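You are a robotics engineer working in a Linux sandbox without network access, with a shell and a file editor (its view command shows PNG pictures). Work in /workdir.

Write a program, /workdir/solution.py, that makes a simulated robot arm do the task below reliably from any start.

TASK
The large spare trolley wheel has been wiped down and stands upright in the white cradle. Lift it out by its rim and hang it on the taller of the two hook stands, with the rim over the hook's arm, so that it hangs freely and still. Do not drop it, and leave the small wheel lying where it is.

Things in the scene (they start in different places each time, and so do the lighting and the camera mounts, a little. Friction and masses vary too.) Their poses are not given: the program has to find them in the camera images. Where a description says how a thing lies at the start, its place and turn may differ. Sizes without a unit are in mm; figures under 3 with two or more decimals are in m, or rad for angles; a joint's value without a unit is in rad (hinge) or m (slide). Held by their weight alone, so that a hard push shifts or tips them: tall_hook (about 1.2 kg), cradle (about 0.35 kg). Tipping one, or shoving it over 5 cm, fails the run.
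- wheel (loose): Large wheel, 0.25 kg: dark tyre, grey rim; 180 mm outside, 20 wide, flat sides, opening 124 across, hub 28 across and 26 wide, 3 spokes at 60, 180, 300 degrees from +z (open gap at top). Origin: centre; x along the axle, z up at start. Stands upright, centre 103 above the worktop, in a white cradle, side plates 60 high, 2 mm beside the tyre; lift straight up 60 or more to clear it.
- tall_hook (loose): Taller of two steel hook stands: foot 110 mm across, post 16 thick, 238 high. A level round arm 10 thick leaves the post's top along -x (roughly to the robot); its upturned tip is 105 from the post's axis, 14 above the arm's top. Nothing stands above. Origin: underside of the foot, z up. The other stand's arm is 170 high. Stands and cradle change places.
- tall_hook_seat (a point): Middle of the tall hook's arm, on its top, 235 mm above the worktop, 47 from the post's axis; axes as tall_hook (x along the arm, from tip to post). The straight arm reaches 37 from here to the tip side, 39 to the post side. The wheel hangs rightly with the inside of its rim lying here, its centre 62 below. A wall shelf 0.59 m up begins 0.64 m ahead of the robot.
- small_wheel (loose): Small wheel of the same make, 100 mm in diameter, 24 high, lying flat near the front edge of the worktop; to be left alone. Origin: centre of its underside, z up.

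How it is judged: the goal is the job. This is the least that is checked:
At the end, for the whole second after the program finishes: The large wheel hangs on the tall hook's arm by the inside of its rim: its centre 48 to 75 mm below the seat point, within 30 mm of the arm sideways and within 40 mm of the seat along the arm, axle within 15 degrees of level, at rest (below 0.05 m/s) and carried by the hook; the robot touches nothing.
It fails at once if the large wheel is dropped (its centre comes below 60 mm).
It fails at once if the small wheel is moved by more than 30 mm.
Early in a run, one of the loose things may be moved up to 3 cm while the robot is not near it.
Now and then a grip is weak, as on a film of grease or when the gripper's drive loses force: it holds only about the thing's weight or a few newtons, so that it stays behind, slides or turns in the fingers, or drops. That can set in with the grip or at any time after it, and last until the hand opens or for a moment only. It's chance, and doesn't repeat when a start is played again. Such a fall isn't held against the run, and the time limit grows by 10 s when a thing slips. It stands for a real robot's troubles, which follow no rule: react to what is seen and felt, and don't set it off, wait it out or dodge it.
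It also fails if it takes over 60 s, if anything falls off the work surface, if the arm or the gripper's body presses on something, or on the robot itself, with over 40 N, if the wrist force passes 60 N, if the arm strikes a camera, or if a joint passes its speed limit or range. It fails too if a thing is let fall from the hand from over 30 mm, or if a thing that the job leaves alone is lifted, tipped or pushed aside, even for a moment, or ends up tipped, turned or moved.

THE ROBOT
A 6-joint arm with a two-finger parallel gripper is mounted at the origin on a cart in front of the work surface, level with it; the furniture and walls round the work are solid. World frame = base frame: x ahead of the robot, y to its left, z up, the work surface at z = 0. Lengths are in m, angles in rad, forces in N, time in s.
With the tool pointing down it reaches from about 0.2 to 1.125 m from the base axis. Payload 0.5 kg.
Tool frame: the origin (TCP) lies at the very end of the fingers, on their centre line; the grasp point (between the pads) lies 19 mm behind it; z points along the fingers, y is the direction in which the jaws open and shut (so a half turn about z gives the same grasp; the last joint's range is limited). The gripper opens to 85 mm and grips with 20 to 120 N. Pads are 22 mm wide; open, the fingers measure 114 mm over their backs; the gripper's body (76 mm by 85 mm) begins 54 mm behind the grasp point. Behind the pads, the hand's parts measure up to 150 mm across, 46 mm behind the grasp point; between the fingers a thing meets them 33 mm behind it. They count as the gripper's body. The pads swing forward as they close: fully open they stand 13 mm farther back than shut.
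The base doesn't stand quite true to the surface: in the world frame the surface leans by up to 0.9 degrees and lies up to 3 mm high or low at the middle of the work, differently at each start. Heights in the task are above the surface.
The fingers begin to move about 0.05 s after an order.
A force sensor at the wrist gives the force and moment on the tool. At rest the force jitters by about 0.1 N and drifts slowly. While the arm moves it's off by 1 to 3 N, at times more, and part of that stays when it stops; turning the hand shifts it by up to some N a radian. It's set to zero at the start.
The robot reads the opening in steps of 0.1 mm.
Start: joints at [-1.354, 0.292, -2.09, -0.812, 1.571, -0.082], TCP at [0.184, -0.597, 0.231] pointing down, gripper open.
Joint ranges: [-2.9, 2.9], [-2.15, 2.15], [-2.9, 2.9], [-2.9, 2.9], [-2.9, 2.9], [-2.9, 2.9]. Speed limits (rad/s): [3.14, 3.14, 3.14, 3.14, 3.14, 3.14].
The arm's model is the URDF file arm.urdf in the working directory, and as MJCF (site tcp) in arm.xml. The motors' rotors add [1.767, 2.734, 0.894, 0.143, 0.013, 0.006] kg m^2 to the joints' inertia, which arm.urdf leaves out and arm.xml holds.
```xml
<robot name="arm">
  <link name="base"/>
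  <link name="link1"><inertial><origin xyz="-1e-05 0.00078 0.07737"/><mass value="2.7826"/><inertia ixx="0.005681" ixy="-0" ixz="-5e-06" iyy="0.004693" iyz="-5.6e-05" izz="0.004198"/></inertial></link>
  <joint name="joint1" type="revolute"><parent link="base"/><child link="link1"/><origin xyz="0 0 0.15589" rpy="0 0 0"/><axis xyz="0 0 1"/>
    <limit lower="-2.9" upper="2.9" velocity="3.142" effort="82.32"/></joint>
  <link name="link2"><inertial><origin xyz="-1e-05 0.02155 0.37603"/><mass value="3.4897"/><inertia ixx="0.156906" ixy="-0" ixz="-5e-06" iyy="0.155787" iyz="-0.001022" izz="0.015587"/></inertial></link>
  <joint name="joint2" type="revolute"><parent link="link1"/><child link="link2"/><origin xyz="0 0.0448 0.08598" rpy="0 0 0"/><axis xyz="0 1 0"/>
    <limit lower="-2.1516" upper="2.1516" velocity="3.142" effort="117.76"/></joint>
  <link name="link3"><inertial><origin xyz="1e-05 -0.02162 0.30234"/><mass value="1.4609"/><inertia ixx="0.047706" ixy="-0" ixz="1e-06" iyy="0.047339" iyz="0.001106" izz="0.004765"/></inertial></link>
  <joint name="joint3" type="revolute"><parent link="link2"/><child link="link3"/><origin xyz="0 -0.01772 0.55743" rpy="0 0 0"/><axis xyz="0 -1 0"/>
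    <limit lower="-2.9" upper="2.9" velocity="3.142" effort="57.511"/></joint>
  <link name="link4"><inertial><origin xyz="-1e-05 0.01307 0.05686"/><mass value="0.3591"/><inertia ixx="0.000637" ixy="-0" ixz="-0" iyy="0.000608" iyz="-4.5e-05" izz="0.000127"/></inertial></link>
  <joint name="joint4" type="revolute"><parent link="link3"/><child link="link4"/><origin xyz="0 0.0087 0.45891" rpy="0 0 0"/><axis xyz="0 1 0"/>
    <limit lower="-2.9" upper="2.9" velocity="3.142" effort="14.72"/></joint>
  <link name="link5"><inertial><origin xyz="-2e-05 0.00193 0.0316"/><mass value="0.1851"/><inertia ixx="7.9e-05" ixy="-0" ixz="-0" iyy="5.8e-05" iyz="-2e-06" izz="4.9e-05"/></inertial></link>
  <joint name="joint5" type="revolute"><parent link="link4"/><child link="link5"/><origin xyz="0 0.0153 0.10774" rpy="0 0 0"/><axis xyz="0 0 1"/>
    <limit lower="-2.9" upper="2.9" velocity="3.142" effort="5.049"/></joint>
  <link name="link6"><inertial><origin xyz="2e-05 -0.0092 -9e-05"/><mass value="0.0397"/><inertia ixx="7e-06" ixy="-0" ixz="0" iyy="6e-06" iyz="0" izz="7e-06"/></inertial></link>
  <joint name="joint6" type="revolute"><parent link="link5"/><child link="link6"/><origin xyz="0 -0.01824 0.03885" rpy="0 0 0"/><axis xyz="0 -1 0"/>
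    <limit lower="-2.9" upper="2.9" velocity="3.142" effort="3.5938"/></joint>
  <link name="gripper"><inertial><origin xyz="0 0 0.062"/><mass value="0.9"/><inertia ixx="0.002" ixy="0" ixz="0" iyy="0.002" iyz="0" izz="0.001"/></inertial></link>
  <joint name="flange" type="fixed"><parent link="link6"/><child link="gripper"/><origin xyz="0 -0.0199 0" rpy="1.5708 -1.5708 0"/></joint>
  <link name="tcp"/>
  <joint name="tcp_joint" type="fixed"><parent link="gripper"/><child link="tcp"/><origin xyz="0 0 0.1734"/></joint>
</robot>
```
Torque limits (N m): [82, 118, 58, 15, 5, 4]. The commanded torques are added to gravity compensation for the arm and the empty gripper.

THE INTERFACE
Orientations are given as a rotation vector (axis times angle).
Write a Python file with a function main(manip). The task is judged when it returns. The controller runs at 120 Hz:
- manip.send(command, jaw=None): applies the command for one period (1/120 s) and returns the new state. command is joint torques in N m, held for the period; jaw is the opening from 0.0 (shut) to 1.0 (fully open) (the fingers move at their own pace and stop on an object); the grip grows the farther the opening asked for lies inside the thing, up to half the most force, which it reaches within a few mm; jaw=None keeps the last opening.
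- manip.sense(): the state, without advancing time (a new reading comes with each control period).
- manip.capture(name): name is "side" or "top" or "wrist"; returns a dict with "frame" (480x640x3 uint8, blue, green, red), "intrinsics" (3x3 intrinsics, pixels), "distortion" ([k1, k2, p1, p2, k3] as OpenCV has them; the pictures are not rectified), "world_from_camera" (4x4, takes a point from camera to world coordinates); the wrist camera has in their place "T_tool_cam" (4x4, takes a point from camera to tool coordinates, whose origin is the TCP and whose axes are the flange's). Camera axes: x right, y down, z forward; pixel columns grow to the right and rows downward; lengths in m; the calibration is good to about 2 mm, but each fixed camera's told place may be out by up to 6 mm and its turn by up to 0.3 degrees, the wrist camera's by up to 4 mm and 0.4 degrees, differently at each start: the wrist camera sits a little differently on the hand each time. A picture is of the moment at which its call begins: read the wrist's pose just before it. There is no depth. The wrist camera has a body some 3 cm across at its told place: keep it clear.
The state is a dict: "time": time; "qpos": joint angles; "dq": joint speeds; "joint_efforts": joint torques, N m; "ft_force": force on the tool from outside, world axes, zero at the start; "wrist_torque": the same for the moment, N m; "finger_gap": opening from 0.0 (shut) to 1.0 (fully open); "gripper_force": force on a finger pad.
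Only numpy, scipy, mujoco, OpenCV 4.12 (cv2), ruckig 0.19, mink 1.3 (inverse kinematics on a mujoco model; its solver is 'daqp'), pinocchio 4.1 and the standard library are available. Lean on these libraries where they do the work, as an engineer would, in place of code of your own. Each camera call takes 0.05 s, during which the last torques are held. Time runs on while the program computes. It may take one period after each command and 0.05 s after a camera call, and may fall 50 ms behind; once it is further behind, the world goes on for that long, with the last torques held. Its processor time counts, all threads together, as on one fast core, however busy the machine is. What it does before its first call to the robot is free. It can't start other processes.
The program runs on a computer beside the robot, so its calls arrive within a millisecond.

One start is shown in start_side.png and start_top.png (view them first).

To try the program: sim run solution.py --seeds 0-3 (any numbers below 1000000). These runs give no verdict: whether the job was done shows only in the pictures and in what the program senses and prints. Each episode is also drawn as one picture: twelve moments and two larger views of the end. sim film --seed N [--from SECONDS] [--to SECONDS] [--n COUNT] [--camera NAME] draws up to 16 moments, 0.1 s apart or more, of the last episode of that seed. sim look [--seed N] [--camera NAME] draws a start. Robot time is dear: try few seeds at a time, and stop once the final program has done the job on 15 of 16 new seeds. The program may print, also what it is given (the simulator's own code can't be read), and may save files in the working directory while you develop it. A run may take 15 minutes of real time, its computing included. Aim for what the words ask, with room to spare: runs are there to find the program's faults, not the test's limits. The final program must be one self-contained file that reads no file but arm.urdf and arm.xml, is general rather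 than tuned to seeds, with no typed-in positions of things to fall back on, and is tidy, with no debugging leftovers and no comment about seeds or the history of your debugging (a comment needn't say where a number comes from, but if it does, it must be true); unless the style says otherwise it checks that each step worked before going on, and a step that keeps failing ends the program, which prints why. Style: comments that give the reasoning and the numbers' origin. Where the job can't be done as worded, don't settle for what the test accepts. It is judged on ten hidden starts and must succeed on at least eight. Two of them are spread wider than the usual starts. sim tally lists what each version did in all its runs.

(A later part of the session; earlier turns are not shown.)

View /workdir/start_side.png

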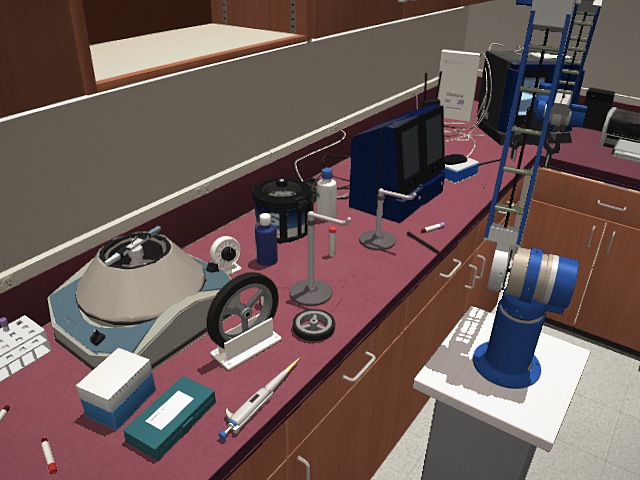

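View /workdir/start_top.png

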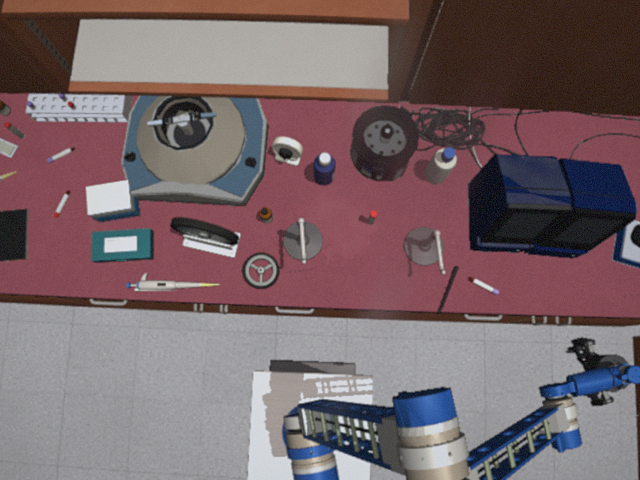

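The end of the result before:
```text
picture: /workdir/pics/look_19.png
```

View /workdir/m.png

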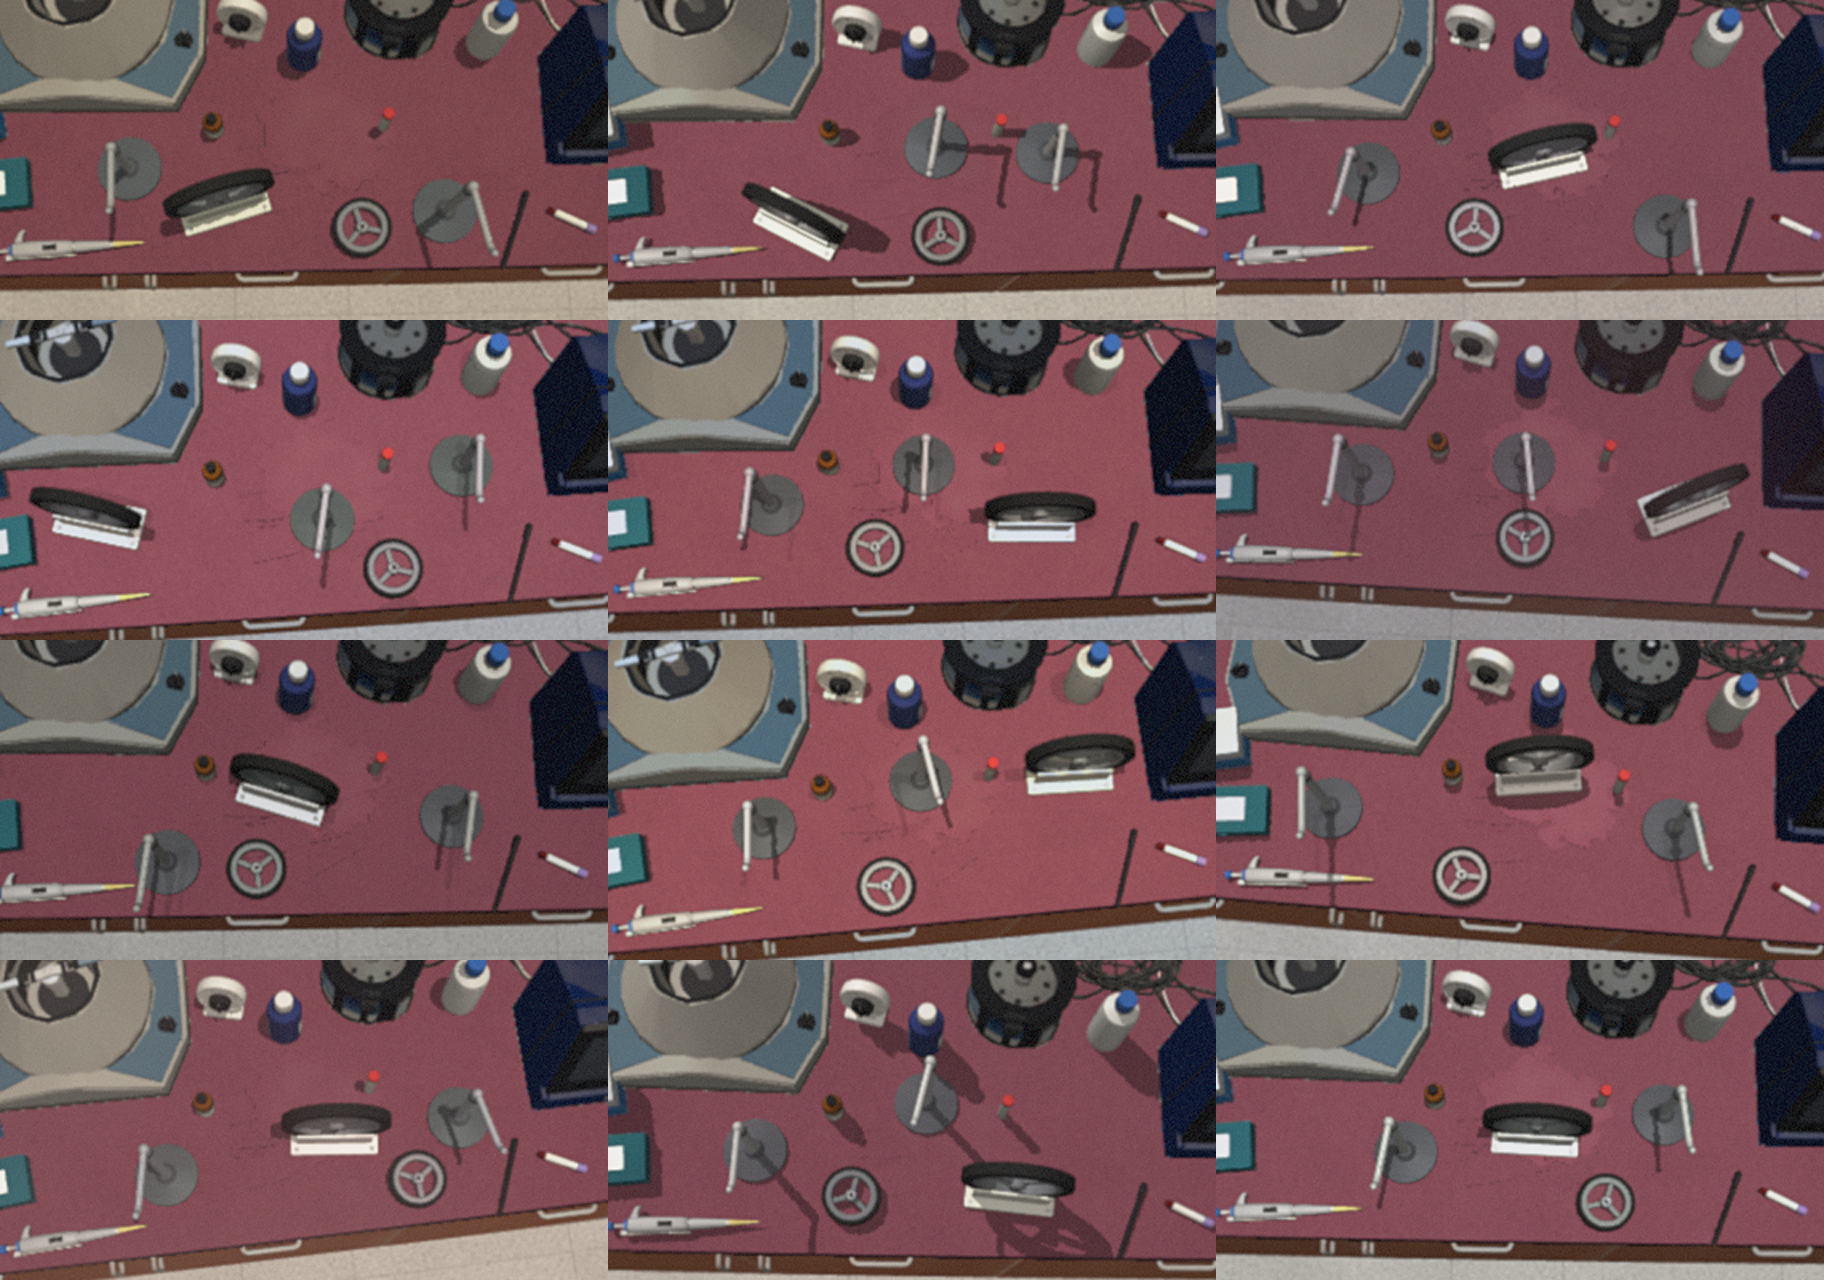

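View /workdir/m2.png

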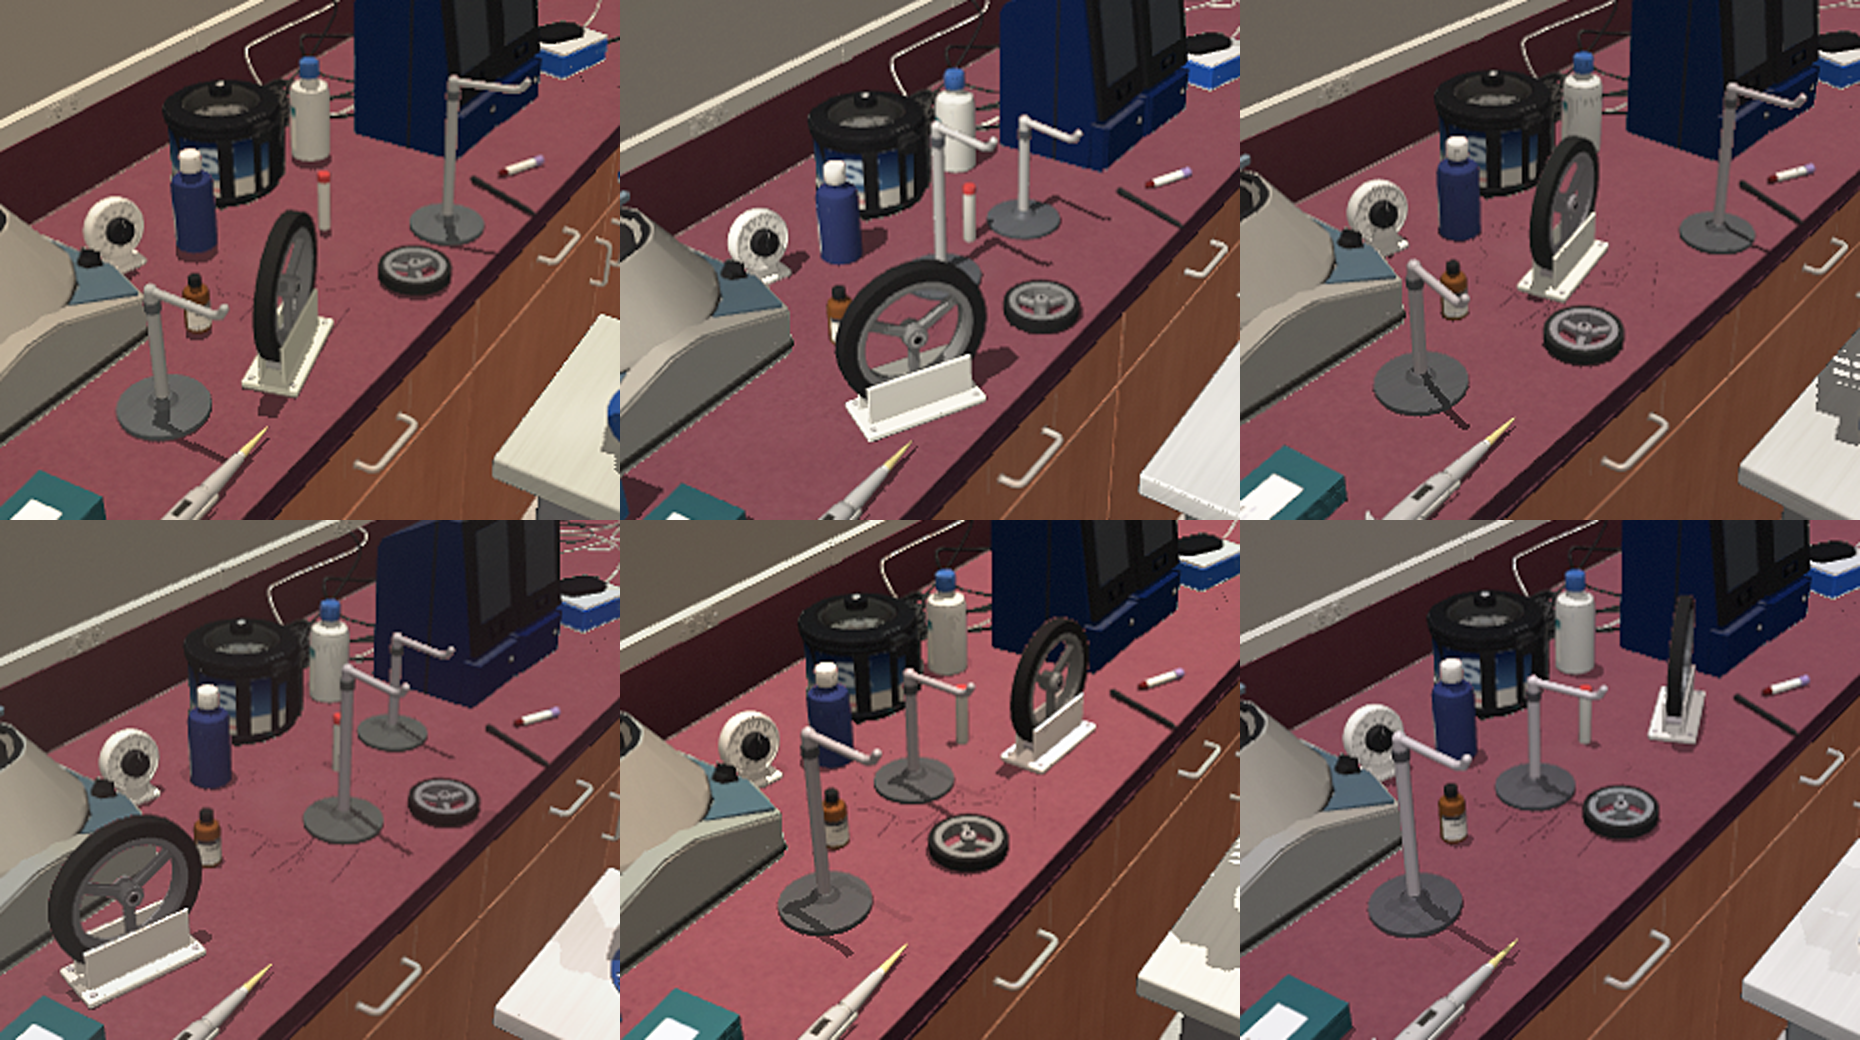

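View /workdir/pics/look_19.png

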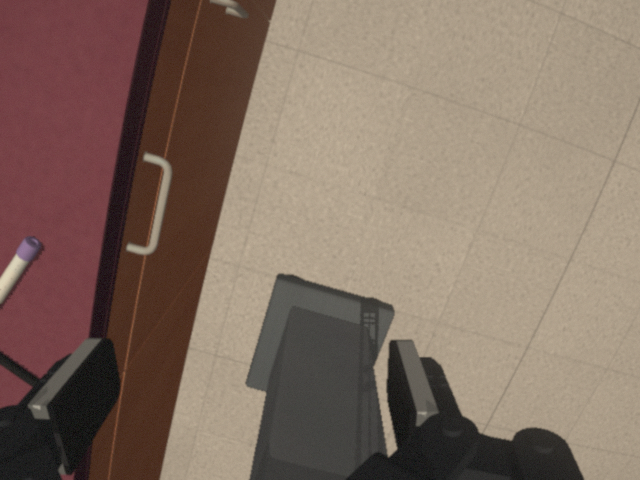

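```bash
cd /workdir; mkdir -p dev; cat > probe.py <<'E'
import numpy as np, pickle, time
def main(manip):
    np.set_printoptions(precision=4,suppress=True)
    s=manip.sense(); print(s)
    d={n:manip.capture(n) for n in ("top","side","wrist")}
    for n in d: print(n,{k:v for k,v in d[n].items() if k!='frame'})
    pickle.dump((s,d),open(f'dev/p_{int(time.time()*1000)}.pkl','wb'))
    for i in range(10): s=manip.send(np.zeros(6))
    print(s)
E
sim run probe.py --seeds 0-1; ls dev
```

```text
seed 0: ran (1.53 s)
  peaks (forces smoothed over 0.04 s; joint_speed as a share of its limit): {'wrist_N': 0.43, 'joint_speed': 0.0}
  printed:
    {'time': 0.0, 'qpos': array([-1.3538,  0.2927, -2.0918, -0.8111,  1.5708, -0.0818]), 'dq': array([ 0.0005, -0.0003, -0.0011, -0.0004, -0.0009, -0.    ]), 'joint_efforts': array([ -0.0428, -17.3743,   9.3118,  -1.7567,  -0.0019,   0.0022]), 'ft_force': array([0., 0., 0.]), 'wrist_torque': array([-0.0001, -0.0009,  0.0006]), 'gripper_force': 0.0, 'finger_gap': 0.9995081967213115}
    top {'intrinsics': array([[537.5372,   0.    , 312.4272],
           [  0.    , 537.5372, 242.716 ],
           [  0.    ,   0.    ,   1.    ]]), 'distortion': array([-0.0888,  0.    ,  0.    ,  0.    ,  0.    ]), 'world_from_camera': array([[-0.0043, -0.9777,  0.2102,  0.201 ],
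           [-1.    ,  0.0057,  0.0062,  0.0289],
           [-0.0072, -0.2101, -0.9776,  1.442 ],
           [ 0.    ,  0.    ,  0.    ,  1.    ]])}
    side {'intrinsics': array([[540.1016,   0.    , 326.233 ],
           [  0.    , 540.1016, 242.9995],
           [  0.    ,   0.    ,   1.    ]]), 'distortion': array([-0.0882,  0.    ,  0.    ,  0.    ,  0.    ]), 'world_from_camera': array([[-0.8289, -0.2614,  0.4946, -0.2021],
           [-0.5592,  0.4156, -0.7173,  0.9648],
           [-0.0181, -0.8712, -0.4907,  0.8083],
           [ 0.    ,  0.    ,  0.    ,  1.    ]])}
    wrist {'intrinsics': array([[481.1429,   0.    , 321.6531],
           [  0.    , 481.1429, 243.9126],
           [  0.    ,   0.    ,   1.    ]]), 'distortion': array([-0.1269,  0.    ,  0.    ,  0.    ,  0.    ]), 'T_tool_cam': array([[ 0.001 , -0.9496, -0.3134,  0.08  ],
           [ 1.    ,  0.001 ,  0.0001,  0.0203],
           [ 0.0002, -0.3134,  0.9496, -0.1424],
           [ 0.    ,  0.    ,  0.    ,  1.    ]])}
    {'time': 0.2333, 'qpos': array([-1.3538,  0.2927, -2.0918, -0.8111,  1.5708, -0.0818]), 'dq': array([ 0.0003,  0.0002,  0.0009,  0.0008, -0.0009, -0.0004]), 'joint_efforts': array([ -0.0423, -17.5672,   9.4436,  -1.8083,  -0.0026,   0.0012]), 'ft_force': array([-0.0875, -0.1694,  0.1492]), 'wrist_torque': array([-0.0175,  0.0127,  0.0069]), 'gripper_force': 0.0, 'finger_gap': 0.9995081967213115}
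seed 1: ran (1.53 s)
  peaks (forces smoothed over 0.04 s; joint_speed as a share of its limit): {'wrist_N': 0.43, 'joint_speed': 0.0}
  printed:
    {'time': 0.0, 'qpos': array([-1.3538,  0.2927, -2.0918, -0.8111,  1.5708, -0.0818]), 'dq': array([-0.0002,  0.0002, -0.0009, -0.    ,  0.0012,  0.0009]), 'joint_efforts': array([  0.2235, -17.4973,   9.2574,  -1.7518,   0.0155,   0.0052]), 'ft_force': array([0., 0., 0.]), 'wrist_torque': array([0.0109, 0.0073, 0.0041]), 'gripper_force': 0.0, 'finger_gap': 0.9995081967213115}
    top {'intrinsics': array([[537.5372,   0.    , 312.4272],
           [  0.    , 537.5372, 242.716 ],
           [  0.    ,   0.    ,   1.    ]]), 'distortion': array([-0.0888,  0.    ,  0.    ,  0.    ,  0.    ]), 'world_from_camera': array([[-0.0189, -0.9845,  0.1742,  0.2182],
           [-0.9998,  0.0179, -0.0075,  0.0314],
           [ 0.0043, -0.1743, -0.9847,  1.4377],
           [ 0.    ,  0.    ,  0.    ,  1.    ]])}
    side {'intrinsics': array([[540.1016,   0.    , 326.233 ],
           [  0.    , 540.1016, 242.9995],
           [  0.    ,   0.    ,   1.    ]]), 'distortion': array([-0.0882,  0.    ,  0.    ,  0.    ,  0.    ]), 'world_from_camera': array([[-0.8385, -0.28  ,  0.4675, -0.1744],
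           [-0.5449,  0.4238, -0.7235,  0.9772],
           [ 0.0045, -0.8614, -0.508 ,  0.8279],
           [ 0.    ,  0.    ,  0.    ,  1.    ]])}
    wrist {'intrinsics': array([[481.1429,   0.    , 321.6531],
           [  0.    , 481.1429, 243.9126],
           [  0.    ,   0.    ,   1.    ]]), 'distortion': array([-0.1269,  0.    ,  0.    ,  0.    ,  0.    ]), 'T_tool_cam': array([[ 0.001 , -0.9496, -0.3134,  0.08  ],
           [ 1.    ,  0.001 ,  0.0001,  0.0203],
           [ 0.0002, -0.3134,  0.9496, -0.1424],
           [ 0.    ,  0.    ,  0.    ,  1.    ]])}
    {'time': 0.2333, 'qpos': array([-1.3538,  0.2927, -2.0918, -0.8111,  1.5708, -0.0818]), 'dq': array([ 0.0005, -0.0002,  0.0008,  0.0002,  0.0004, -0.    ]), 'joint_efforts': array([  0.2168, -17.6803,   9.3835,  -1.8104,   0.0195,   0.0045]), 'ft_force': array([ 0.0486, -0.1862,  0.2479]), 'wrist_torque': array([-0.0099, -0.0074, -0.0001]), 'gripper_force': 0.0, 'finger_gap': 0.9995081967213115}
seed 0 drawn, picture: /workdir/pics/film_2_0.png
seed 1 drawn, picture: /workdir/pics/film_2_1.png
2 run
p_1799214788633.pkl
p_1799214789454.pkl
```

```bash
cd /workdir; sim run probe.py --seeds 2-7 | grep -c ran; cat > dev/rect.py <<'E'
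import pickle,glob,cv2,numpy as np
def proj(c,P):
    T=c['world_from_camera'];p=(P-T[:3,3])@T[:3,:3];u=p[...,:2]/p[...,2:]
    u=u*(1+c['distortion'][0]*(u**2).sum(-1,keepdims=True));K=c['intrinsics']
    return (u*[K[0,0],K[1,1]]+K[:2,2]).astype('f4')
X,Y=np.meshgrid(np.arange(.8,.15,-.002),np.arange(.6,-.6,-.002),indexing='ij')
o=[]
for f in sorted(glob.glob('dev/p_*.pkl')):
    s,d=pickle.load(open(f,'rb'))
    im=cv2.remap(d['top']['frame'],proj(d['top'],np.dstack([X,Y,0*X])),None,cv2.INTER_CUBIC)
    for x in np.arange(.2,.8,.1): cv2.line(im,(0,int((.8-x)/.002)),(15,int((.8-x)/.002)),(0,255,255));cv2.putText(im,'%.1f'%x,(16,int((.8-x)/.002)),0,.4,(0,255,255))
    for y in np.arange(-.5,.6,.1): cv2.putText(im,'|%.1f'%y,(int((.6-y)/.002),320),0,.4,(0,255,255))
    o.append(im)
o.append(o[0]*0)
cv2.imwrite('m.png',np.vstack([np.hstack(o[i:i+3]) for i in range(0,9,3)]))
E
python dev/rect.py
```

View /workdir/m.png

```text
6
```

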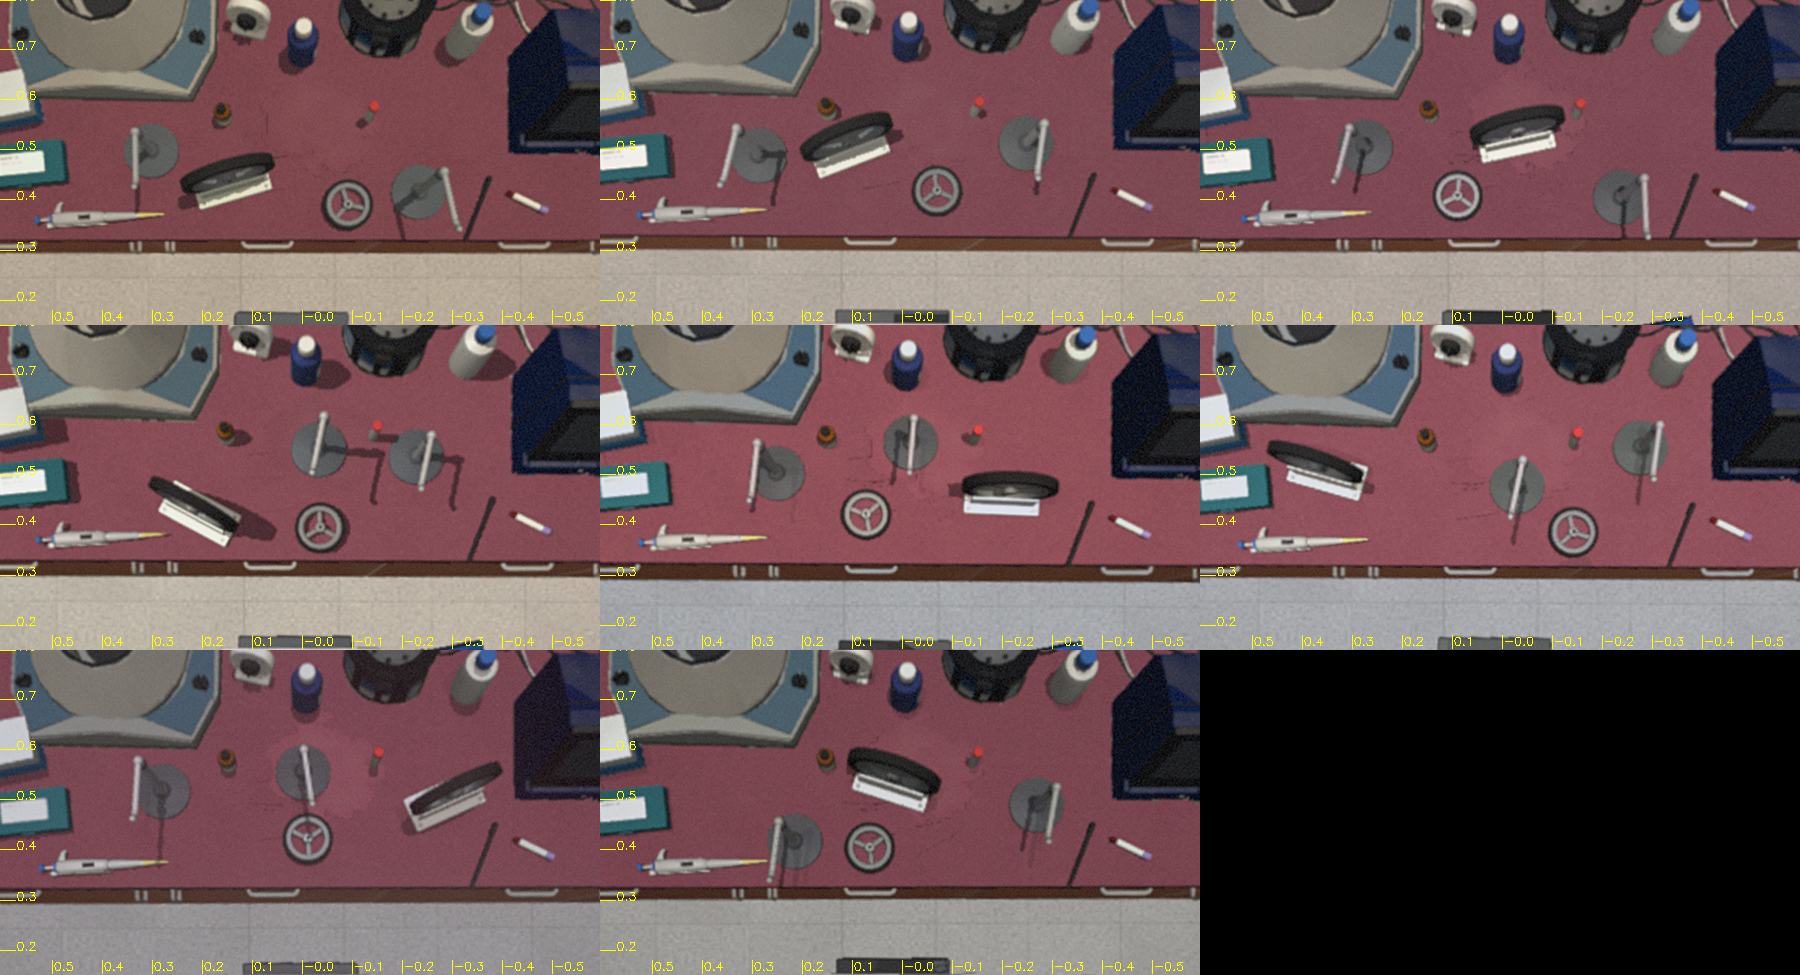

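```bash
cd /workdir; cat > dev/base.py <<'E'
import numpy as np, cv2, mujoco
from scipy.spatial.transform import Rotation as Rot
from scipy.optimize import least_squares
cv2.setNumThreads(1)
DT=1/120
UP=np.array([0,0,1.])
def rot_z(a):
    c,s=np.cos(a),np.sin(a); return np.array([[c,-s,0],[s,c,0],[0,0,1.]])
def frame(R,p):
    T=np.eye(4);T[:3,:3]=R;T[:3,3]=p;return T
def apply(T,P): return P@T[:3,:3].T+T[:3,3]
class View:
    def __init__(s,name,shot,tool=None):
        s.name=name;s.K=shot['intrinsics'];s.k1=shot['distortion'][0];s.tool=tool
        s.mount=shot['T_tool_cam'] if name=='wrist' else shot['world_from_camera']
        s.T=tool@s.mount if name=='wrist' else s.mount
        s.frame=shot['frame']
        im=s.frame.astype('f4');b,g,r=cv2.split(im)
        s.lum=(b+g+r)/3; s.red=(r-g)/(r+g+12)
    def project(s,P,T=None):
        T=s.T if T is None else T
        p=(P-T[:3,3])@T[:3,:3];u=p[...,:2]/np.maximum(p[...,2:],1e-3)
        u=u*(1+s.k1*np.minimum((u**2).sum(-1,keepdims=True),1.5))
        return u*[s.K[0,0],s.K[1,1]]+s.K[:2,2]
    def read(s,img,P):
        uv=s.project(P).astype('f4');sh=uv.shape[:-1]
        return cv2.remap(img,uv.reshape(-1,sh[-1],2),None,cv2.INTER_LINEAR,borderMode=cv2.BORDER_REPLICATE).reshape(sh+img.shape[2:])
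def grid(xs,ys,z=0):
    X,Y=np.meshgrid(xs,ys,indexing='ij');return np.dstack([X,Y,X*0+z])
def peaks(score,n,rad):
    score=score.copy();o=[]
    for _ in range(n):
        i,j=np.unravel_index(score.argmax(),score.shape);o.append((i,j))
        score[max(i-rad,0):i+rad+1,max(j-rad,0):j+rad+1]=-9
    return o
def classes(v):
    G=grid(np.arange(.35,.6,.01),np.arange(-.4,.4,.01))
    red=np.median(v.read(v.red,G));lum=np.median(v.read(v.lum,G))
    v.thing=np.clip((.75*red-v.red)/(.4*red),0,1).astype('f4')
    v.dark=(v.thing*np.clip((.8*lum-v.lum)/(.25*lum),0,1)).astype('f4')
    v.pale=(v.thing*np.clip((v.lum-1.1*lum)/(.5*lum),0,1)).astype('f4')
    v.grey=v.thing-v.dark
    v.level=lum
def score(views,template,places,yaw):
    tot=0
    for v in views:
        for name,w,pts in template:
            tot=tot+w*v.read(getattr(v,name),places[:,None]+pts@rot_z(yaw).T).mean(1)
    return tot/len(views)
def ring(r,a,z): return np.c_[r*np.cos(a),r*np.sin(a),0*a+z]
def line(a,b,n): return np.linspace(a,b,n)
def best(views,template,places,yaws):
    S=np.array([score(views,template,places,y) for y in yaws]);k,i=np.unravel_index(S.argmax(),S.shape)
    return S[k,i],places[i],yaws[k]
def around(p,r,st):
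    o=np.arange(-r,r+1e-6,st);return grid(p[0]+o,p[1]+o,p[2]).reshape(-1,3)
XS=np.arange(.28,.72,.005);YS=np.arange(-.55,.55,.005)
def find_stands(top,side):
    G=grid(XS,YS,.006);r=np.hypot(*np.mgrid[-14:15,-14:15])*.005
    k=(r<.05)/(r<.05).sum();out=(r>.06)&(r<.07);out=out/out.sum()
    S=cv2.filter2D(top.read(top.thing,G),-1,k-out)
    res=[]
    for i,j in peaks(S,8,10):
        p=G[i,j]*[1,1,0];row=[]
        for h in(.235,.170):
            a=np.arange(12)*np.pi/6
            t=[('pale',1,line([-.01,0,h-.005],[-.09,0,h-.005],9)),('grey',.5,line([0,0,.04],[0,0,h-.03],8)),('thing',.5,ring(.045,a,.006))]
            t+=[('pale',-.5,np.vstack([line([-.025,s*.011,h-.005+u*.011],[-.085,s*.011,h-.005+u*.011],5) for s,u in((1,-1),(-1,1))]))]
            sc,q,y=best([top,side],t,around(p,.012,.003),np.radians(np.arange(-60,61,4)))
            row.append((sc+S[i,j],q,y))
        res.append(row)
    return res
def find_wheel(top,side):
    a=np.radians(np.arange(-100,101,20));rim=lambda r,x:np.c_[0*a+x,r*np.sin(a),.103+r*np.cos(a)]
    t=[('dark',1,rim(.084,0)),('pale',.5,np.vstack([line([-.017,-.05,z],[-.017,.05,z],4) for z in(.01,.05)]))]
    G=grid(XS[::2],YS[::2]).reshape(-1,3)
    sc,p,y=best([top,side],t,G,np.radians(np.arange(-60,61,12)))
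    t+=[('dark',-.3,rim(.1,0)),('dark',-.3,np.vstack([rim(.09,.02),rim(.07,-.02)]))]
    return best([top,side],t,around(p,.015,.003),y+np.radians(np.arange(-12,13,2)))

class Arm:
    def __init__(s,manip):
        s.manip=manip;s.m=mujoco.MjModel.from_xml_path('arm.xml');s.m.opt.gravity[:]=0;s.m.opt.disableflags|=int(mujoco.mjtDisableBit.mjDSBL_CONSTRAINT);s.d=mujoco.MjData(s.m)
        s.s=manip.sense();s.q=s.s['qpos'].copy();s.I=np.zeros(6);s.log=[];s.jaw=1.
    def fk(s,q):
        s.d.qpos[:]=q;mujoco.mj_kinematics(s.m,s.d);return frame(s.d.site_xmat[0].reshape(3,3),s.d.site_xpos[0])
    def jac(s,q):
        s.fk(q);mujoco.mj_comPos(s.m,s.d);J=np.zeros((6,6));mujoco.mj_jacSite(s.m,s.d,J[:3],J[3:],0);return J
    def ik(s,T,q):
        q=q.copy()
        for _ in range(50):
            C=s.fk(q);e=np.r_[T[:3,3]-C[:3,3],Rot.from_matrix(T[:3,:3]@C[:3,:3].T).as_rotvec()]
            if abs(e).max()<1e-6:break
            dq=np.linalg.solve(s.jac(q),e);q+=dq/max(1,abs(dq).max()/.3)
        return q
    def step(s,q,v=0,a=0):
        s.q=q;st=s.s;d=s.d;d.qpos[:]=st['qpos'];d.qvel[:]=v;mujoco.mj_forward(s.m,d)
        M=np.zeros((6,6));mujoco.mj_fullM(s.m,M,d.qM) if hasattr(d,'qM') else mujoco.mj_fullM(s.m,d,M)
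        e=q-st['qpos'];w=30
        s.I+=M@(w*w*e)*6*DT
        tau=M@(a+w*w*e+1.6*w*(v-st['dq']))+d.qfrc_bias+s.I
        s.log.append(np.r_[st['time'],q,st['qpos'],st['dq'],tau,s.I,st['ft_force'],st['finger_gap'],st['gripper_force'],st['wrist_torque']])
        s.s=s.manip.send(tau,s.jaw)
    def hold(s,t):
        for _ in range(int(t/DT)):s.step(s.q)
    def go(s,T,dur):
        q0=s.q.copy();q1=s.ik(T,q0);n=int(dur/DT);D=q1-q0
        for u in np.arange(1,n+1)/n:
            s.step(q0+D*(10*u**3-15*u**4+6*u**5),D*30*u*u*(1-u)**2/dur,D*60*u*(1-u)*(1-2*u)/dur**2)
    def line(s,T,dur):
        T0=s.fk(s.q);n=int(dur/DT);rv=Rot.from_matrix(T[:3,:3]@T0[:3,:3].T).as_rotvec();qs=[s.q]
        for u in np.arange(1,n+1)/n:
            k=10*u**3-15*u**4+6*u**5
            qs.append(s.ik(frame(Rot.from_rotvec(rv*k).as_matrix()@T0[:3,:3],T0[:3,3]+k*(T[:3,3]-T0[:3,3])),qs[-1]))
        qs=np.array(qs);v=np.gradient(qs,DT,axis=0);a=np.gradient(v,DT,axis=0)
        for x in zip(qs,v,a):s.step(*x)
def down(yaw):
    return rot_z(yaw)@np.array([[0,1,0],[1,0,0],[0,0,-1.]])
E
cat > dev/t1.py <<'E'
import sys,pickle,glob,time;sys.path.insert(0,'dev')
from base import *
np.set_printoptions(precision=3,suppress=True)
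for f in sorted(glob.glob('dev/p_*.pkl')):
    s,d=pickle.load(open(f,'rb'));t=time.time()
    top,side=View('top',d['top']),View('side',d['side']);classes(top);classes(side)
    r=find_stands(top,side);t1=time.time()
    print(f,find_wheel(top,side),t1-t,time.time()-t1)
    r.sort(key=lambda r:-max(r[0][0],r[1][0]))
    for x in r[:4]:print('   ',[(round(float(a),2),b[:2],round(np.degrees(c))) for a,b,c in x])
E
python dev/t1.py; python -c "import mujoco;print(mujoco.__version__, mujoco.mj_fullM.__doc__)"
```

```text
dev/p_1799214788633.pkl (np.float32(1.059306), array([0.427, 0.134, 0.   ]), np.float64(0.2792526803190927)) 0.3593297004699707 0.15340232849121094
    [(2.34, array([0.497, 0.288]), 4), (2.55, array([0.497, 0.297]), 0)]
    [(2.31, array([ 0.409, -0.237]), 16), (2.3, array([ 0.418, -0.252]), 16)]
    [(1.78, array([0.475, 0.519]), 8), (1.79, array([0.475, 0.513]), 52)]
    [(1.5, array([0.441, 0.111]), -28), (1.61, array([0.438, 0.102]), 52)]
dev/p_1799214789454.pkl (np.float32(1.0358862), array([0.499, 0.103, 0.   ]), np.float64(0.2792526803190928)) 0.30072903633117676 0.15344572067260742
    [(2.79, array([0.484, 0.282]), -16), (2.25, array([0.481, 0.294]), -20)]
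    [(2.29, array([ 0.509, -0.241]), -8), (2.42, array([ 0.506, -0.247]), -4)]
    [(1.92, array([0.491, 0.496]), 60), (1.76, array([0.482, 0.514]), 60)]
    [(1.67, array([ 0.414, -0.073]), 40), (1.63, array([ 0.408, -0.07 ]), -56)]
dev/p_1799214909100.pkl (np.float32(1.1392319), array([ 0.516, -0.032,  0.   ]), np.float64(0.24434609527920614)) 0.4327735900878906 0.21025586128234863
    [(2.09, array([0.499, 0.258]), -12), (2.87, array([0.514, 0.267]), -16)]
    [(2.8, array([ 0.407, -0.243]), 0), (2.31, array([ 0.41 , -0.249]), 8)]
    [(1.77, array([0.413, 0.082]), 20), (1.85, array([0.422, 0.082]), -48)]
    [(1.76, array([0.483, 0.506]), 8), (1.77, array([0.474, 0.512]), 56)]
dev/p_1799214909304.pkl (np.float32(1.3711685), array([0.423, 0.203, 0.   ]), np.float64(-0.5585053606381855)) 0.46597838401794434 0.18661808967590332
    [(2.62, array([ 0.556, -0.038]), -12), (2.44, array([ 0.55 , -0.029]), -56)]
    [(2.35, array([ 0.531, -0.221]), -12), (2.4, array([ 0.537, -0.23 ]), -12)]
    [(1.8, array([0.398, 0.181]), -56), (1.66, array([0.401, 0.187]), 40)]
    [(1.78, array([0.485, 0.513]), 48), (1.78, array([0.485, 0.519]), 56)]
dev/p_1799214909414.pkl (np.float32(0.96780133), array([ 0.447, -0.197,  0.   ]), np.float64(0.0)) 0.29552531242370605 0.1486973762512207
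    [(2.32, array([ 0.559, -0.02 ]), -4), (2.84, array([ 0.571, -0.023]), -4)]
    [(2.45, array([0.511, 0.238]), -8), (2.0, array([0.505, 0.253]), -12)]
    [(1.68, array([0.483, 0.517]), 16), (1.73, array([0.48 , 0.517]), 56)]
    [(1.6, array([0.423, 0.07 ]), 60), (1.59, array([0.411, 0.061]), -16)]
dev/p_1799214909511.pkl (np.float32(1.1998779), array([0.497, 0.347, 0.   ]), np.float64(-0.2792526803190927)) 0.28998732566833496 0.14851140975952148
    [(2.86, array([ 0.486, -0.032]), -12), (2.45, array([ 0.483, -0.032]), -12)]
    [(2.2, array([ 0.552, -0.268]), -12), (2.63, array([ 0.567, -0.28 ]), -8)]
    [(1.77, array([0.475, 0.508]), 4), (1.83, array([0.475, 0.508]), 52)]
    [(1.47, array([0.498, 0.363]), 44), (1.57, array([0.498, 0.369]), 48)]
dev/p_1799214911783.pkl (np.float32(0.9062863), array([ 0.483, -0.27 ,  0.   ]), np.float64(0.38397243543875254)) 0.28996920585632324 0.14757132530212402
    [(2.47, array([ 0.55 , -0.005]), 8), (2.84, array([ 0.559, -0.008]), 8)]
    [(2.59, array([0.515, 0.274]), -4), (2.38, array([0.515, 0.286]), -8)]
    [(1.72, array([0.486, 0.511]), 44), (1.76, array([0.468, 0.514]), 60)]
    [(1.49, array([ 0.423, -0.015]), -28), (1.67, array([ 0.414, -0.015]), -4)]
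dev/p_1799214912037.pkl (np.float32(1.0234015), array([0.523, 0.014, 0.   ]), np.float64(-0.2792526803190927)) 0.292888879776001 0.1517946720123291
    [(2.69, array([0.426, 0.204]), -8), (2.36, array([0.411, 0.222]), -8)]
    [(2.23, array([ 0.487, -0.263]), -12), (2.63, array([ 0.493, -0.272]), -8)]
    [(1.8, array([0.483, 0.519]), -60), (1.77, array([0.477, 0.522]), 60)]
    [(1.52, array([0.271, 0.533]), -40), (1.55, array([0.274, 0.554]), 56)]
3.10.0 mj_fullM(m: mujoco._structs.MjModel, d: mujoco._structs.MjData, dst: typing.Annotated[numpy.typing.NDArray[numpy.float64], "[m, n]", "flags.writeable", "flags.c_contiguous"]) -> None

Convert sparse inertia matrix into full (i.e. dense) matrix.
```

```bash
cd /workdir; sed -i 's/mujoco.mj_fullM(s.m,M,d.qM) if hasattr(d,.qM.) else //' dev/base.py; cp dev/base.py probe2.py; cat >> probe2.py <<'E'
import pickle,time
def main(manip):
    np.set_printoptions(precision=4,suppress=True)
    A=Arm(manip);shots=[]
    def cap(n):
        T=A.fk(A.s['qpos']);c=manip.capture(n);shots.append((n,c,T,A.s['time']));A.s=manip.sense();return View(n,c,T)
    A.hold(.1);top,side=cap('top'),cap('side');classes(top);classes(side)
    r=find_stands(top,side);r.sort(key=lambda r:-max(r[0][0],r[1][0]));a,b=r[:2]
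    if a[0][0]+b[1][0]<a[1][0]+b[0][0]:a,b=b,a
    _,hp,hy=a[0];_,wp,wy=find_wheel(top,side);print(hp,hy,wp,wy,manip.sense()['time'])
    A.s=manip.sense();A.hold(.1);mount=cap('wrist').mount
    def look(target,yaw,tilt,dist,dur):
        R=down(yaw)@Rot.from_rotvec([0,-tilt,0]).as_matrix()
        ax=R@mount[:3,:3]@np.array([0,-.1,1.]);p=target-dist*ax-R@mount[:3,3]
        A.line(frame(R,p),dur);A.hold(.2);print(p,A.q,A.q-A.s['qpos']);cap('wrist')
    A.line(frame(down(np.pi),[.3,-.3,.36]),1.3)
    t=hp+rot_z(hy)@[-.04,0,.19]
    look(t,hy+np.pi,.35,.31,1.8);look(t,hy+np.pi/2,0,.28,1.4);look(t,hy,.35,.31,1.4)
    cap('top');cap('side')
    t=wp+[0,0,.13]
    look(t,wy+np.pi/2,.2,.34,2);look(t,wy,0,.32,1.4)
    A.line(frame(down(wy),wp+[0,0,.22]),1);A.hold(.2);cap('wrist');cap('top');cap('side')
    A.jaw=0;A.hold(1);cap('wrist');A.jaw=.5;A.hold(.6)
    pickle.dump((shots,np.array(A.log),(hp,hy,wp,wy)),open(f'dev/w_{int(time.time()*1000)}.pkl','wb'))
E
sim run probe2.py --seeds 0-1
```

```text
seed 0: ran (16.0 s, 0.64 s of it while the program computed)
  peaks (forces smoothed over 0.04 s; joint_speed as a share of its limit): {'wrist_N': 1.18, 'joint_speed': 0.74}
  printed:
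    [0.484 0.282 0.   ] -0.2792526803190927 [0.499 0.103 0.   ] 0.2792526803190928 0.7833
    [0.453  0.2453 0.3461] [ 0.2756 -0.0767 -2.3052 -0.8477  1.8665  2.154 ] [-0.0004 -0.0003 -0.0001  0.0006  0.0006 -0.0071]
    [0.4581 0.2683 0.3223] [ 0.4334  0.0134 -2.1742 -0.6168  1.5708  3.8543] [ 0.0004 -0.     -0.0002 -0.0005  0.      0.9543]
    [0.4381 0.3408 0.3461] [ 0.6475  0.1152 -1.9301 -0.1906  1.3634  5.6689] [ 0.0008  0.     -0.0003  0.0024  0.0061  2.7689]
    [0.4735 0.0746 0.3184] [ 0.0274 -0.1032 -2.3831 -0.9029  1.6203  2.8946] [ 0.0004  0.0004  0.0012  0.0008 -0.002  -0.0054]
    [0.4823 0.0877 0.3015] [ 0.0754 -0.0323 -2.2759 -0.6728  1.5708  4.5085] [ 0.0007 -0.0001 -0.0001 -0.0002 -0.0014  1.6085]
seed 1: ran (15.83 s, 0.47 s of it while the program computed)
  peaks (forces smoothed over 0.04 s; joint_speed as a share of its limit): {'wrist_N': 1.19, 'joint_speed': 0.75}
  printed:
    [ 0.409 -0.237  0.   ] 0.2792526803190927 [0.427 0.134 0.   ] 0.2792526803190927 0.675
    [ 0.4022 -0.2846  0.3461] [-0.7911  0.0018 -2.0437 -0.1648  1.7361  0.4746] [-0.     -0.0001 -0.0001 -0.0002 -0.0002  0.0012]
    [ 0.3943 -0.2624  0.3223] [-0.6952 -0.093  -2.2743 -0.6105  1.5708  2.1672] [-0.0002  0.      0.0001  0.0003  0.0019 -0.0162]
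    [ 0.3389 -0.2115  0.3461] [-0.5651 -0.3093 -2.5    -0.8863  1.341   3.8371] [0.0002 0.     0.0005 0.0027 0.0006 0.9371]
    [0.4015 0.1056 0.3184] [ 0.1173 -0.2405 -2.4848 -0.871   1.6028  2.9828] [-0.0002 -0.0001 -0.0001 -0.001  -0.0002  0.0828]
    [0.4103 0.1187 0.3015] [ 0.1616 -0.1559 -2.3816 -0.6549  1.5708  4.5948] [ 0.0008 -0.     -0.0001 -0.0003 -0.0016  1.6947]
seed 0 drawn, picture: /workdir/pics/film_10_0.png
seed 1 drawn, picture: /workdir/pics/film_10_1.png
2 run
```

```bash
cd /workdir; rm dev/w_*; python - <<'E'
s=open('probe2.py').read()
s=s.replace("look(t,hy+np.pi/2,0,.28,1.4)","look(t,hy-np.pi/2,-.25,.28,1.4)").replace("look(t,wy+np.pi/2,.2,.34,2)","look(t,wy+np.pi*.8,.1,.33,2.6) if 0 else look(t,wy-np.pi/2,-.7,.33,2)")
s=s.replace("qs=np.array(qs);","qs=np.array(qs);assert abs(qs).max()<2.8,qs[-1]\n        ")
open('probe2.py','w').write(s)
E
sim run probe2.py --seeds 0-1; cat > dev/show.py <<'E'
import pickle,glob,cv2,numpy as np,sys
f=sorted(glob.glob('dev/w_*'))[int(sys.argv[1])];sh,log,c=pickle.load(open(f,'rb'))
w=[s[1]['frame'] for s in sh if s[0]=='wrist'][1:]+[s[1]['frame'] for s in sh if s[0]!='wrist'][-2:]
cv2.imwrite('m.png',np.vstack([np.hstack(w[i:i+3]) for i in range(0,9,3)]))
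np.set_printoptions(precision=4,suppress=True,linewidth=200)
print(abs(log[:,1:7]-log[:,7:13]).max(0))
print(log[::40][:,[0,25,26,27,28,29,30,31,32,33]]);print(log[-192::6][:,[0,34,35]])
E
python dev/show.py 0
```

View /workdir/m.png

```text
seed 0: stopped at 7.42 s: the program stopped with an error, or used up its computing time (7.42 s, 0.29 s of it while the program computed)
  peaks (forces smoothed over 0.04 s; joint_speed as a share of its limit): {'wrist_N': 1.18, 'joint_speed': 0.68}
  printed:
    Traceback (most recent call last):
      File "/workdir/probe2.py", line 140, in main
        look(t,wy+np.pi*.8,.1,.33,2.6) if 0 else look(t,wy-np.pi/2,-.7,.33,2);look(t,wy,0,.32,1.4)
                                                 ~~~~^^^^^^^^^^^^^^^^^^^^^^^^
      File "/workdir/probe2.py", line 134, in look
        A.line(frame(R,p),dur);A.hold(.2);print(p,A.q,A.q-A.s['qpos']);cap('wrist')
        ~~~~~~^^^^^^^^^^^^^^^^
      File "/workdir/probe2.py", line 115, in line
        qs=np.array(qs);assert abs(qs).max()<2.8,qs[-1]
                               ^^^^^^^^^^^^^^^^^
    AssertionError: [ 0.0001  0.175  -2.894  -2.1787  1.7493 -0.2158]
    [0.484 0.282 0.   ] -0.2792526803190927 [0.499 0.103 0.   ] 0.2792526803190928 0.4917
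    [0.453  0.2453 0.3461] [ 0.2756 -0.0767 -2.3052 -0.8477  1.8665  2.154 ] [-0.0004 -0.0003 -0.0001  0.0006  0.0006 -0.0071]
    [0.4021 0.3266 0.3135] [ 0.6654 -0.0049 -2.2955 -0.8684  1.369   0.9296] [-0.0003 -0.0001  0.      0.0003  0.0027  0.0113]
    [0.4381 0.3408 0.3461] [ 0.6475  0.1152 -1.9301 -0.1906  1.3634 -0.6143] [-0.0001 -0.0001 -0.0003 -0.0007  0.0012  0.0134]
seed 1: stopped at 7.52 s: the program stopped with an error, or used up its computing time (7.52 s, 0.38 s of it while the program computed)
  peaks (forces smoothed over 0.04 s; joint_speed as a share of its limit): {'wrist_N': 1.19, 'joint_speed': 0.72}
  printed:
    Traceback (most recent call last):
      File "/workdir/probe2.py", line 140, in main
        look(t,wy+np.pi*.8,.1,.33,2.6) if 0 else look(t,wy-np.pi/2,-.7,.33,2);look(t,wy,0,.32,1.4)
                                                 ~~~~^^^^^^^^^^^^^^^^^^^^^^^^
      File "/workdir/probe2.py", line 134, in look
        A.line(frame(R,p),dur);A.hold(.2);print(p,A.q,A.q-A.s['qpos']);cap('wrist')
        ~~~~~~^^^^^^^^^^^^^^^^
      File "/workdir/probe2.py", line 115, in line
        qs=np.array(qs);assert abs(qs).max()<2.8,qs[-1]
                               ^^^^^^^^^^^^^^^^^
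    AssertionError: [ 0.1737  0.1961 -3.0265 -2.349   1.6387 -0.0808]
    [ 0.409 -0.237  0.   ] 0.2792526803190927 [0.427 0.134 0.   ] 0.2792526803190927 0.5833
    [ 0.4022 -0.2846  0.3461] [-0.7911  0.0018 -2.0437 -0.1648  1.7361  0.4746] [-0.     -0.0001 -0.0001 -0.0002 -0.0002  0.0012]
    [ 0.3159 -0.2426  0.3135] [-0.9076 -0.2674 -2.4808 -0.738   1.8022 -1.1757] [ 0.0003  0.0002  0.0003  0.0005 -0.0019  0.0168]
    [ 0.3389 -0.2115  0.3461] [-0.5651 -0.3093 -2.5    -0.8863  1.341  -2.446 ] [-0.0003  0.      0.0001  0.0004  0.0018  0.0127]
seed 0 drawn, picture: /workdir/pics/film_12_0.png
seed 1 drawn, picture: /workdir/pics/film_12_1.png
2 run
Traceback (most recent call last):
  File "/workdir/dev/show.py", line 2, in <module>
    f=sorted(glob.glob('dev/w_*'))[int(sys.argv[1])];sh,log,c=pickle.load(open(f,'rb'))
      ~~~~~~~~~~~~~~~~~~~~~~~~~~~~^^^^^^^^^^^^^^^^^^
IndexError: list index out of range
```

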